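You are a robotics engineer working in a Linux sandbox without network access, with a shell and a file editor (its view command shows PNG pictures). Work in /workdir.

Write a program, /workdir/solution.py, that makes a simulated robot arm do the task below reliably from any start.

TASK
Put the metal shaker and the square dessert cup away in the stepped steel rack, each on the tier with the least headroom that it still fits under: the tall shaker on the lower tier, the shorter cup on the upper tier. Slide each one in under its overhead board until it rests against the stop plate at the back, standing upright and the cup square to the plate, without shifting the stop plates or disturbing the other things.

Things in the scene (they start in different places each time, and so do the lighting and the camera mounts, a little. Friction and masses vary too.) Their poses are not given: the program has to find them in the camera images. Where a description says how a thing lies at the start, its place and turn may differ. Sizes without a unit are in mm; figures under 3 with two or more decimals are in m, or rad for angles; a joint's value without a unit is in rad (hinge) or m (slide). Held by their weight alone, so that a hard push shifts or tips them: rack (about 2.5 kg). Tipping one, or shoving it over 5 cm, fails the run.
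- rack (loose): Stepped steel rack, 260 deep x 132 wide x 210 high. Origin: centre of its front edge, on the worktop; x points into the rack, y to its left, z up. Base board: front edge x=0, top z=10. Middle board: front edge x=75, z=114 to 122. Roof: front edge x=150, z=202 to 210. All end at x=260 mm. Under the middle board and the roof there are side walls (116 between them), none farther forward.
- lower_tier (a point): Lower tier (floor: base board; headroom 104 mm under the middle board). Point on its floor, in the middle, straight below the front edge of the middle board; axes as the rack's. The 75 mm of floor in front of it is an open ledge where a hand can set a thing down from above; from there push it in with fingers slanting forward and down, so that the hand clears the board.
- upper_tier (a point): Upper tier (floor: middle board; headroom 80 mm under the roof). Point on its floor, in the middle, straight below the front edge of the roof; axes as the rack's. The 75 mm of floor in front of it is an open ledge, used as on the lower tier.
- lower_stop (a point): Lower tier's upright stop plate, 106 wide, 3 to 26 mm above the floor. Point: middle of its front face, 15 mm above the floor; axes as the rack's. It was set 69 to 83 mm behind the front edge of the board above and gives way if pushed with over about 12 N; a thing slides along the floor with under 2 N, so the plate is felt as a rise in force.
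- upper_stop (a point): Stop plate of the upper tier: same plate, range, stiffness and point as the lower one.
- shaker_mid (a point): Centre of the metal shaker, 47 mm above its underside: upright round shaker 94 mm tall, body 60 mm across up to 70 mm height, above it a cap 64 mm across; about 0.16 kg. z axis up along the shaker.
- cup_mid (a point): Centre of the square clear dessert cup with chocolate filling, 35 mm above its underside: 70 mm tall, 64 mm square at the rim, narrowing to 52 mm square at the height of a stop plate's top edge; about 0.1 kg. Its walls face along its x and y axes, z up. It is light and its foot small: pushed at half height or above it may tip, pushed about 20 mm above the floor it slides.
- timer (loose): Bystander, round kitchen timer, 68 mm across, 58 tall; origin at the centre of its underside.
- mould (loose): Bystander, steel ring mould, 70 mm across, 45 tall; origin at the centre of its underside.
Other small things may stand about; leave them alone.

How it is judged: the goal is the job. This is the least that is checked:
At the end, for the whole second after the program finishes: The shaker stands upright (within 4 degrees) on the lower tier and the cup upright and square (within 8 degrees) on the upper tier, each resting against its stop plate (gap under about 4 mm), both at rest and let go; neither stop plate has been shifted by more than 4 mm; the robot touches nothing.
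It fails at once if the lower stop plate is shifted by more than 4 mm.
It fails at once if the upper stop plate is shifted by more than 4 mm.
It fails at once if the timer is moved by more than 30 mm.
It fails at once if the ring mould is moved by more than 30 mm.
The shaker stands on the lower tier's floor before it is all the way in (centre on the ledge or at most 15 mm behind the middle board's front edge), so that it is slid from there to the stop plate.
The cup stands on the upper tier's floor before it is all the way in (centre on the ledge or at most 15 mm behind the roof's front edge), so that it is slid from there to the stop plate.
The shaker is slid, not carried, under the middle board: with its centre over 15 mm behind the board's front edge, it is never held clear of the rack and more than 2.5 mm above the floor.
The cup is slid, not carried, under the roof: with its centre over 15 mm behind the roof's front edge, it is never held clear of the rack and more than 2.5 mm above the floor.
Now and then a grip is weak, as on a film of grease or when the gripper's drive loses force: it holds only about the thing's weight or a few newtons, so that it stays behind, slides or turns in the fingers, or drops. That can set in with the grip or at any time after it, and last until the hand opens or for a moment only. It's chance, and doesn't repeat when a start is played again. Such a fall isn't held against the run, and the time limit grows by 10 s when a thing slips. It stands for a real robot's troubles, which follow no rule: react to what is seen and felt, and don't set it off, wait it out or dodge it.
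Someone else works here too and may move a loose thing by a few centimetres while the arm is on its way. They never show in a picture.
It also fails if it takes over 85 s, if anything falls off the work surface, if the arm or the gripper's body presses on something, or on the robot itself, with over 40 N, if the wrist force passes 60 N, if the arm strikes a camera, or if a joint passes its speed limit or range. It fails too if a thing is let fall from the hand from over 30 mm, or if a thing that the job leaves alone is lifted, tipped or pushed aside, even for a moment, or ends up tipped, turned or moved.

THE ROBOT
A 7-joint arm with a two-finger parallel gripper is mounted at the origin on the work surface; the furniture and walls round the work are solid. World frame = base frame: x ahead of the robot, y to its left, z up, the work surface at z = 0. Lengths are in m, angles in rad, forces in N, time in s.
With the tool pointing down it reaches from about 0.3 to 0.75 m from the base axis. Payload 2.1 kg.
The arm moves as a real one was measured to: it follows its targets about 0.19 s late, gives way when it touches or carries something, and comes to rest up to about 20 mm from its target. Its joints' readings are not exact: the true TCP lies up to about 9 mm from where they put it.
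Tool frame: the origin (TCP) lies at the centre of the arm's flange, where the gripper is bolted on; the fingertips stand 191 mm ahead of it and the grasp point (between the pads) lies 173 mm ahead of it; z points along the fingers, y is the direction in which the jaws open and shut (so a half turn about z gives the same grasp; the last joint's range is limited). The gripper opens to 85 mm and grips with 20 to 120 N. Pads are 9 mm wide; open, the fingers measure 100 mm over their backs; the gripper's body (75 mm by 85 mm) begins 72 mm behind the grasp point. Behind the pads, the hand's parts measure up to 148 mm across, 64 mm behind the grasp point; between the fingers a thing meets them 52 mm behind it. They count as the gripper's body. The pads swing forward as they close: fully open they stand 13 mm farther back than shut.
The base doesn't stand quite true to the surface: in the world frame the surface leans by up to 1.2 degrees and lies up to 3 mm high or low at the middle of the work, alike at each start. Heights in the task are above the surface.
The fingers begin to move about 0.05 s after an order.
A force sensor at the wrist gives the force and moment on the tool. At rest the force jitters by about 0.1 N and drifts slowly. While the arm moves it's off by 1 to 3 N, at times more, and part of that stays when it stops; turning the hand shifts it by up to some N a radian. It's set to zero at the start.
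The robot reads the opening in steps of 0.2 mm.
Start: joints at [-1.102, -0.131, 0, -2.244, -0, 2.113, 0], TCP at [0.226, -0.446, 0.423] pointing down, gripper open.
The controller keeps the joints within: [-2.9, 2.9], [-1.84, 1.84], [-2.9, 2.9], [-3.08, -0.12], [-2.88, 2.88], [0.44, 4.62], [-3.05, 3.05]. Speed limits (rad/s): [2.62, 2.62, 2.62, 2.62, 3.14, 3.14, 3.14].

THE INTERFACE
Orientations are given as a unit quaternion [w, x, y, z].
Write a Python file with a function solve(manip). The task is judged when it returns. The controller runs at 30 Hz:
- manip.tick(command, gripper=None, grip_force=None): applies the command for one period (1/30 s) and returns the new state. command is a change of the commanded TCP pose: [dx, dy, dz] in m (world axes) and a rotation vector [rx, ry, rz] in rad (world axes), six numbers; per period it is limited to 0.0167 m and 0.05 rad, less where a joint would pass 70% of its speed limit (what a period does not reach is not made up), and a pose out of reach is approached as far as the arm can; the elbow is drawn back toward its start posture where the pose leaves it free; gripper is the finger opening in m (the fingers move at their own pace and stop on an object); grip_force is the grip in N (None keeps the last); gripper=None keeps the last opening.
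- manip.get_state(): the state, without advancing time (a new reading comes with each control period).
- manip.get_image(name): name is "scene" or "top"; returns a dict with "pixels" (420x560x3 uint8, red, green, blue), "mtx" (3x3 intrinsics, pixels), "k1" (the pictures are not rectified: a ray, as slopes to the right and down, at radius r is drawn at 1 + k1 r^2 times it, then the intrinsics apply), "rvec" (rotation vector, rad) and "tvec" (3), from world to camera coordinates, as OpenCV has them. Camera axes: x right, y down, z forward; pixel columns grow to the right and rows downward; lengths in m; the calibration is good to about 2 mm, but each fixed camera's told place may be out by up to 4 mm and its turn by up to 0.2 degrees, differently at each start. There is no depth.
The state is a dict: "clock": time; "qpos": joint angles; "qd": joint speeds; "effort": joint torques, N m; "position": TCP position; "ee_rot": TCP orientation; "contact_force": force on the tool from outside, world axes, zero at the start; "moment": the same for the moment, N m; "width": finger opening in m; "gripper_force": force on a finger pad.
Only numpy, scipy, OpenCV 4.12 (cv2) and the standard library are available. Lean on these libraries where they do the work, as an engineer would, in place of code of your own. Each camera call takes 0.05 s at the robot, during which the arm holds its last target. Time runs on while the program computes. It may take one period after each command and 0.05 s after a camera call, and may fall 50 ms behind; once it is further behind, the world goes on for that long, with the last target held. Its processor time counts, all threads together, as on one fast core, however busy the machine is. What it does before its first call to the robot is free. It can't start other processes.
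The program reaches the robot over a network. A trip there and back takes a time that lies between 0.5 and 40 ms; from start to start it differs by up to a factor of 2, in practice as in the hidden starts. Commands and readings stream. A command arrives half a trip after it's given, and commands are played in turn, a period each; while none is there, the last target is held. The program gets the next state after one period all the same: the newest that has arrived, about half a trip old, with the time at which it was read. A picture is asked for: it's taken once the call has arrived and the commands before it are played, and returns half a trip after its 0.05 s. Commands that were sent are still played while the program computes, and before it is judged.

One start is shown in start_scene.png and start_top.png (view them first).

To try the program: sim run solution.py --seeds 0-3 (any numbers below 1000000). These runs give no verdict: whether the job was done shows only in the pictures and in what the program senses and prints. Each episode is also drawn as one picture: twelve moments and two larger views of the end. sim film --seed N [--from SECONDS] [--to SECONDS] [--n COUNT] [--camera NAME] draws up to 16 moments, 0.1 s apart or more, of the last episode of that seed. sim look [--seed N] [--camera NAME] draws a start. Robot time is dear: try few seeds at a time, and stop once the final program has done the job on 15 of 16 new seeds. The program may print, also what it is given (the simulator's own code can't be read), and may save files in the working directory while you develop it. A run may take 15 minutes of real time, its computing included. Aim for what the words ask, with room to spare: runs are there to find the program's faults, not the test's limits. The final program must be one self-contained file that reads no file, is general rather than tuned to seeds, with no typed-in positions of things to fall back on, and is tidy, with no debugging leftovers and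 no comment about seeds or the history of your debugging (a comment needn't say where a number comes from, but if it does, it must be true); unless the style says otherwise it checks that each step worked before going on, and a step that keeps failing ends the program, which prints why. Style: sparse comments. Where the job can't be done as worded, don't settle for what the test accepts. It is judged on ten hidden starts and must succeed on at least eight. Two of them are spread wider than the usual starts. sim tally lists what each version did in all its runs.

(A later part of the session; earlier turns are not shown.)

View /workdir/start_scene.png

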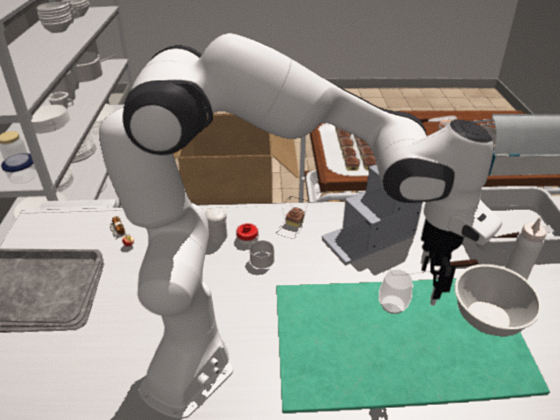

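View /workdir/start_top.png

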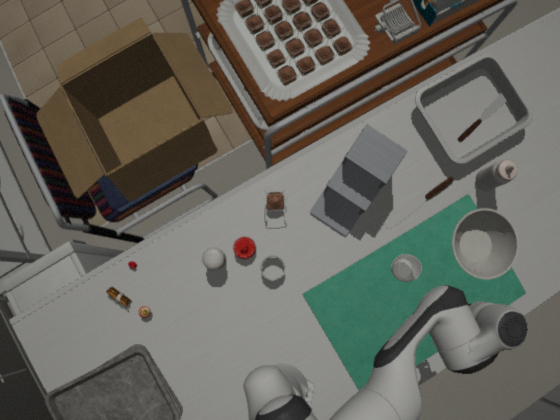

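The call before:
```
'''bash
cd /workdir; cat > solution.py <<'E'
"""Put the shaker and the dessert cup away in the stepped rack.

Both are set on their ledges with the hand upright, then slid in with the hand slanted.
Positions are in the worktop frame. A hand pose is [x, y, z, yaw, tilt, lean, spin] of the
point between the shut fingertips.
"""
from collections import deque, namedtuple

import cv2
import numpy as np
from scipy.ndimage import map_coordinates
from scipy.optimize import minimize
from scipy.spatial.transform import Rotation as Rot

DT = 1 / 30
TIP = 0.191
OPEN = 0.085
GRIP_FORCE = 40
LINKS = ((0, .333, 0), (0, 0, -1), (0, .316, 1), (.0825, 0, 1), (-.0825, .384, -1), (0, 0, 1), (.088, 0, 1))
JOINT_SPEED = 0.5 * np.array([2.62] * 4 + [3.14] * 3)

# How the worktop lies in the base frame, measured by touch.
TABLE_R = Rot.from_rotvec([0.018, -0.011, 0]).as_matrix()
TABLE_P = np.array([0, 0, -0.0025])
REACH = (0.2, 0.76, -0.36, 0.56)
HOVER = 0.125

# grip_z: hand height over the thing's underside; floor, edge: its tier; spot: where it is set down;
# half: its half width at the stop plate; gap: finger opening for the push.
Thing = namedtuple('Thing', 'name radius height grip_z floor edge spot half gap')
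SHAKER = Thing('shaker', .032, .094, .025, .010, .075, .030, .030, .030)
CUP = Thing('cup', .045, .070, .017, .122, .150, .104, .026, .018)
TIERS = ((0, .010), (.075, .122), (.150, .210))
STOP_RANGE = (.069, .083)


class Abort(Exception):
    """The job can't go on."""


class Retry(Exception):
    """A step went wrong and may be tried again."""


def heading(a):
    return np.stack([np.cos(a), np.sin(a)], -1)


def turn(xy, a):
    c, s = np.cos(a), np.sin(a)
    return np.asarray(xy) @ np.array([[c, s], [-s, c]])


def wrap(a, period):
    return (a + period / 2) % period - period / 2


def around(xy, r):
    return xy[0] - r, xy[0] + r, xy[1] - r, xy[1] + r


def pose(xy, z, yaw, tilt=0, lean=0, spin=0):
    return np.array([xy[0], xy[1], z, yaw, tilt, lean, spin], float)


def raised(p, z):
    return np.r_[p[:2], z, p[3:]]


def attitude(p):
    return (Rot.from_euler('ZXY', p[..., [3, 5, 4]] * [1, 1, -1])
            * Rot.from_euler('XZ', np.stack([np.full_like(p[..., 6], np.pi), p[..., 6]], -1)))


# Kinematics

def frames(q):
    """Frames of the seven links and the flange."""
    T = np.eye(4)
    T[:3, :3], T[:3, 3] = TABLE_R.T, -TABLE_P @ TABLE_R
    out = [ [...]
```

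View /workdir/pics/a.png

View /workdir/pics/b.png

```text
0 19.00 [ 0.46  -0.126 -0.518] r 0.75 sh 0.135 2nd 0.066 cap 0.65 ['timer', 'mould'] [0, 0] [-0.16  0.09] ['0.048', '0.029']
1 0.81 [ 0.438 -0.076 -0.742] r 0.66 sh 0.132 2nd 0.065 cap 0.66 ['timer', 'mould'] [0, 0] [-0.19  0.11] ['0.026', '0.072']
2 0.80 [ 0.48  -0.132 -0.599] r 0.73 sh 0.156 2nd 0.076 cap 0.64 ['timer', 'mould'] [0, 0] [-0.2   0.04] ['0.038', '0.033']
3 1.26 [ 0.439 -0.071 -0.733] r 0.61 sh 0.140 2nd 0.054 cap 0.67 ['timer', 'mould'] [0, 0] [-0.08  0.02] ['0.027', '0.030']
4 12.78 [ 0.435 -0.155 -0.722] r 0.65 sh 0.136 2nd 0.067 cap 0.62 ['timer', 'mould'] [0, 0] [-0.17  0.04] ['0.025', '0.041']
5 0.78 [ 0.458 -0.163 -0.673] r 0.68 sh 0.122 2nd 0.071 cap 0.62 ['timer', 'mould'] [0, 0] [-0.28  0.15] ['0.060', '0.028']
6 1.99 [ 0.443 -0.074 -0.649] r 0.59 sh 0.102 2nd 0.071 cap 0.61 ['timer', 'mould'] [0, 0] [-0.14  0.12] ['0.036', '0.057']
7 1.30 [ 0.465 -0.075 -0.552] r 0.60 sh 0.115 2nd 0.069 cap 0.63 ['timer', 'mould'] [0, 0] [-0.2   0.15] ['0.029', '0.032']
8 11.20 [ 0.496 -0.067 -0.696] r 0.71 sh 0.155 2nd 0.070 cap 0.64 ['timer', 'mould'] [0, 0] [-0.26  0.09] ['0.050', '0.029']
9 1.56 [ 0.448 -0.135 -0.582] r 0.66 sh 0.114 2nd 0.065 cap 0.65 ['timer', 'mould'] [0, 0] [-0.24  0.15] ['0.037', '0.070']
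10 0.65 [ 0.461 -0.129 -0.712] r 0.72 sh 0.136 2nd 0.067 cap 0.64 ['timer', 'mould'] [0, 0] [-0.24  0.12] ['0.051', '0.047']
11 14.87 [ 0.452 -0.143 -0.726] r 0.63 sh 0.105 2nd 0.065 cap 0.68 ['timer', 'mould'] [0, 0] [-0.2   0.07] ['0.025', '0.041']
12 0.71 [ 0.498 -0.114 -0.706] r 0.65 sh 0.143 2nd 0.067 cap 0.63 ['timer', 'mould'] [0, 0] [-0.18  0.04] ['0.039', '0.038']
13 1.86 [ 0.43 -0.09 -0.69] r 0.65 sh 0.147 2nd 0.070 cap 0.62 ['timer', 'mould'] [0, 0] [-0.13  0.01] ['0.042', '0.033']
14 0.72 [ 0.455 -0.141 -0.53 ] r 0.72 sh 0.116 2nd 0.070 cap 0.64 ['timer', 'mould'] [0, 0] [-0.17  0.05] ['0.044', '0.030']
15 2.69 [ 0.454 -0.152 -0.732] r 0.60 sh 0.113 2nd 0.071 cap 0.59 ['timer', 'mould'] [0, 0] [-0.19  0.05] ['0.041', '0.046']
16 2.98 [ 0.471 -0.114 -0.769] r 0.65 sh 0.141 2nd 0.073 cap 0.59 ['timer', 'mould'] [0, 0] [-0.32  0.13] ['0.026', '0.031']
17 0.74 [ 0.48  -0.041 -0.636] r 0.68 sh 0.136 2nd 0.072 cap 0.58 ['timer', 'mould'] [0, 0] [-0.14 -0.07] ['0.039', '0.036']
18 0.66 [ 0.485 -0.127 -0.643] r 0.73 sh 0.140 2nd 0.076 cap 0.64 ['timer', 'mould'] [0, 0] [-0.25  0.13] ['0.025', '0.032']
19 0.82 [ 0.412 -0.067 -0.549] r 0.65 sh 0.091 2nd 0.067 cap 0.64 ['timer', 'mould'] [0, 0] [-0.16  0.07] ['0.038', '0.020']
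20 1.51 [ 0.468 -0.15  -0.698] r 0.70 sh 0.143 2nd 0.071 cap 0.63 ['timer', 'mould'] [0, 0] [-0.15  0.04] ['0.055', '0.038']
21 2.02 [ 0.473 -0.098 -0.594] r 0.71 sh 0.128 2nd 0.071 cap 0.63 ['timer', 'mould'] [0, 0] [-0.23  0.16] ['0.049', '0.033']
22 0.70 [ 0.449 -0.13  -0.652] r 0.62 sh 0.116 2nd 0.067 cap 0.67 ['timer', 'mould'] [0, 0] [-0.23  0.18] ['0.065', '0.033']
23 0.68 [ 0.453 -0.188 -0.561] r 0.65 sh 0.132 2nd 0.068 cap 0.66 ['timer', 'mould'] [0, 0] [-0.12  0.1 ] ['0.043', '0.035']
24 7.98 [ 0.477 -0.176 -0.669] r 0.63 sh 0.142 2nd 0.063 cap 0.67 ['timer', 'mould'] [0, 0] [-0.33  0.19] ['0.046', '0.059']
25 0.84 [ 0.467 -0.114 -0.681] r 0.62 sh 0.144 2nd 0.072 cap 0.65 ['timer', 'mould'] [0, 0] [-0.15  0.06] ['0.031', '0.032']
26 1.18 [ 0.406 -0.049 -0.646] r 0.59 sh 0.090 2nd 0.064 cap 0.69 ['timer', 'mould'] [0, 0] [-0.13  0.04] ['0.018', '0.038']
27 0.79 [ 0.422 -0.084 -0.551] r 0.58 sh 0.108 2nd 0.064 cap 0.65 ['timer', 'mould'] [0, 0] [-0.21  0.16] ['0.027', '0.057']
28 0.83 [ 0.435 -0.095 -0.732] r 0.59 sh 0.148 2nd 0.059 cap 0.68 ['timer', 'mould'] [0, 0] [-0.21  0.1 ] ['0.050', '0.068']
29 1.53 [ 0.46  -0.131 -0.649] r 0.69 sh 0.120 2nd 0.074 cap 0.53 ['timer', 'mould'] [0, 0] [-0.3   0.18] ['0.043', '0.035']
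30 0.85 [ 0.463 -0.077 -0.595] r 0.58 sh 0.091 2nd 0.067 cap 0.63 ['timer', 'mould'] [0, 0] [-0.11  0.02] ['0.039', '0.042']
31 2.25 [ 0.426 -0.11  -0.555] r 0.63 sh 0.119 2nd 0.069 cap 0.65 ['timer', 'mould'] [0, 0] [-0.22  0.21] ['0.037', '0.044']
32 1.04 [ 0.456 -0.029 -0.551] r 0.64 sh 0.115 2nd 0.075 cap 0.58 ['timer', 'mould'] [0, 0] [-0.15 -0.01] ['0.062', '0.101']
33 1.31 [ 0.416 -0.127 -0.697] r 0.57 sh 0.114 2nd 0.061 cap 0.61 ['timer', 'mould'] [0, 0] [-0.11  0.1 ] ['0.046', '0.063']
34 0.96 [ 0.425 -0.011 -0.72 ] r 0.67 sh 0.143 2nd 0.072 cap 0.19 ['timer', 'mould'] [0, 0] [-0.12  0.08] ['0.041', '0.028']
35 0.91 [ 0.48  -0.093 -0.702] r 0.67 sh 0.150 2nd 0.070 cap 0.64 ['timer', 'mould'] [0, 0] [-0.16  0.01] ['0.040', '0.062']
36 0.83 [ 0.493 -0.088 -0.6  ] r 0.61 sh 0.112 2nd 0.070 cap 0.59 ['timer', 'mould'] [0, 0] [-0.13 -0.01] ['0.062', '0.052']
37 1.43 [ 0.407 -0.078 -0.614] r 0.62 sh 0.122 2nd 0.070 cap 0.56 ['timer', 'mould'] [0, 0] [-0.13  0.02] ['0.012', '0.045']
38 0.93 [ 0.504 -0.069 -0.682] r 0.66 sh 0.142 2nd 0.071 cap 0.64 ['timer', 'mould'] [0, 0] [-0.24  0.1 ] ['0.030', '0.035']
39 0.92 [ 0.451 -0.1   -0.72 ] r 0.60 sh 0.093 2nd 0.062 cap 0.67 ['timer', 'mould'] [0, 0] [-0.1  0. ] ['0.032', '0.044']
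40 1.21 [ 0.396 -0.152 -0.539] r 0.69 sh 0.146 2nd 0.067 cap 0.66 ['timer', 'mould'] [0, 0] [-0.2   0.21] ['0.051', '0.071']
41 0.87 [ 0.451 -0.114 -0.731] r 0.64 sh 0.137 2nd 0.071 cap 0.59 ['timer', 'mould'] [0, 0] [-0.07  0.05] ['0.043', '0.045']
42 1.45 [ 0.479 -0.09  -0.509] r 0.65 sh 0.134 2nd 0.070 cap 0.65 ['timer', 'mould'] [0, 0] [-0.26  0.16] ['0.040', '0.043']
43 1.05 [ 0.46  -0.117 -0.536] r 0.67 sh 0.153 2nd 0.066 cap 0.63 ['timer', 'mould'] [0, 0] [-0.2   0.17] ['0.040', '0.032']
44 1.43 [ 0.509 -0.093 -0.641] r 0.65 sh 0.134 2nd 0.066 cap 0.64 ['timer', 'mould'] [0, 0] [-0.24  0.13] ['0.067', '0.037']
45 0.82 [ 0.442 -0.162 -0.575] r 0.78 sh 0.134 2nd 0.072 cap 0.18 ['timer', 'mould'] [0, 0] [-0.22  0.23] ['0.060', '0.038']
46 0.97 [ 0.464 -0.122 -0.646] r 0.66 sh 0.083 2nd 0.070 cap 0.57 ['timer', 'mould'] [0, 0] [-0.23  0.22] ['0.068', '0.035']
47 0.94 [ 0.454 -0.13  -0.737] r 0.72 sh 0.141 2nd 0.064 cap 0.63 ['timer', 'mould'] [0, 0] [-0.16  0.03] ['0.051', '0.101']
48 1.41 [ 0.426 -0.098 -0.57 ] r 0.67 sh 0.127 2nd 0.063 cap 0.57 ['timer', 'mould'] [0, 0] [-0.2  0.2] ['0.058', '0.060']
49 1.00 [ 0.431 -0.039 -0.59 ] r 0.59 sh 0.120 2nd 0.054 cap 0.60 ['timer', 'mould'] [0, 0] [-0.09  0.03] ['0.059', '0.029']
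50 1.67 [ 0.423 -0.102 -0.555] r 0.65 sh 0.134 2nd 0.067 cap 0.64 ['timer', 'mould'] [0, 0] [-0.06  0.05] ['0.024', '0.048']
51 0.84 [ 0.493 -0.127 -0.536] r 0.62 sh 0.124 2nd 0.090 cap 0.63 ['timer', 'mould'] [0, 0] [-0.14  0.03] ['0.030', '0.039']
52 0.68 [ 0.446 -0.09  -0.692] r 0.64 sh 0.145 2nd 0.067 cap 0.16 ['timer', 'mould'] [0, 0] [-0.23  0.12] ['0.049', '0.055']
53 0.78 [ 0.454 -0.09  -0.587] r 0.65 sh 0.116 2nd 0.064 cap 0.65 ['timer', 'mould'] [0, 0] [-0.23  0.12] ['0.098', '0.029']
54 0.93 [ 0.47  -0.093 -0.536] r 0.70 sh 0.147 2nd 0.066 cap 0.59 ['timer', 'mould'] [0, 0] [-0.18  0.04] ['0.060', '0.033']
55 1.25 [ 0.436 -0.144 -0.766] r 0.67 sh 0.135 2nd 0.073 cap 0.21 ['timer', 'mould'] [0, 0] [-0.31  0.16] ['0.041', '0.031']
56 0.79 [ 0.427 -0.02  -0.717] r 0.66 sh 0.082 2nd 0.060 cap 0.67 ['timer', 'mould'] [0, 0] [-0.36  0.11] ['0.020', '0.025']
57 1.73 [ 0.695 -0.004 -0.481] r 0.54 sh 0.092 2nd 0.065 cap 0.65 ['timer', 'mould'] [0, 0] [-0.38 -0.03] ['0.057', '0.050']
58 0.99 [ 0.424 -0.108 -0.526] r 0.61 sh 0.135 2nd 0.072 cap 0.65 ['timer', 'mould'] [0, 0] [-0.09  0.09] ['0.086', '0.049']
59 0.99 [ 0.448 -0.141 -0.596] r 0.58 sh 0.122 2nd 0.069 cap 0.59 ['timer', 'mould'] [0, 0] [-0.17  0.1 ] ['0.053', '0.059']
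60 0.89 [ 0.417 -0.097 -0.74 ] r 0.65 sh 0.139 2nd 0.070 cap 0.62 ['timer', 'mould'] [0, 0] [-0.22  0.13] ['0.035', '0.035']
61 1.37 [ 0.449 -0.101 -0.739] r 0.63 sh 0.146 2nd 0.067 cap 0.60 ['timer', 'mould'] [0, 0] [-0.17  0.07] ['0.062', '0.030']
62 0.65 [ 0.441 -0.1   -0.648] r 0.77 sh 0.125 2nd 0.073 cap 0.57 ['timer', 'mould'] [0, 0] [-0.1   0.01] ['0.025', '0.045']
63 1.42 [ 0.484 -0.051 -0.602] r 0.69 sh 0.140 2nd 0.071 cap 0.62 ['timer', 'mould'] [0, 0] [-0.23  0.13] ['0.020', '0.027']
64 0.91 [ 0.478 -0.073 -0.581] r 0.74 sh 0.149 2nd 0.070 cap 0.66 ['timer', 'mould'] [0, 0] [-0.23  0.1 ] ['0.009', '0.030']
65 2.04 [ 0.392 -0.094 -0.595] r 0.71 sh 0.151 2nd 0.069 cap 0.13 ['timer', 'mould'] [0, 0] [-0.2   0.14] ['0.027', '0.037']
66 0.90 [ 0.44  -0.113 -0.664] r 0.59 sh 0.073 2nd 0.064 cap 0.64 ['timer', 'mould'] [0, 0] [-0.09  0.04] ['0.031', '0.036']
67 1.43 [ 0.498 -0.112 -0.58 ] r 0.56 sh 0.083 2nd 0.062 cap 0.67 ['timer'] [0, 0] [-0.26  0.04] ['0.088', '0.033']
68 0.99 [ 0.431 -0.089 -0.654] r 0.61 sh 0.128 2nd 0.090 cap 0.26 ['timer', 'mould'] [0, 0] [-0.11  0.  ] ['0.027', '0.033']
69 1.01 [ 0.422 -0.099 -0.57 ] r 0.66 sh 0.136 2nd 0.070 cap 0.60 ['timer', 'mould'] [0, 0] [-0.09  0.09] ['0.053', '0.030']
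70 1.50 [ 0.69  -0.038  0.299] r 0.51 sh 0.103 2nd 0.064 cap 0.62 ['timer', 'mould'] [0, 0] [-0.23  0.32] ['0.072', '0.044']
71 1.06 [ 0.451 -0.06  -0.633] r 0.61 sh 0.109 2nd 0.065 cap 0.61 ['timer', 'mould'] [0, 0] [-0.2   0.16] ['0.043', '0.036']
72 1.33 [ 0.678 -0.005  0.148] r 0.54 sh 0.111 2nd 0.072 cap 0.68 ['timer', 'mould'] [0, 0] [-0.32  0.19] ['0.051', '0.093']
73 1.05 [ 0.42  -0.071 -0.708] r 0.59 sh 0.141 2nd 0.074 cap 0.64 ['timer', 'mould'] [0, 0] [-0.11  0.  ] ['0.065', '0.033']
74 0.90 [ 0.423 -0.142 -0.623] r 0.72 sh 0.135 2nd 0.070 cap 0.64 ['timer', 'mould'] [0, 0] [-0.12  0.05] ['0.064', '0.060']
75 1.50 [ 0.457 -0.087 -0.641] r 0.76 sh 0.156 2nd 0.068 cap 0.65 ['timer', 'mould'] [0, 0] [-0.12 -0.02] ['0.053', '0.049']
```

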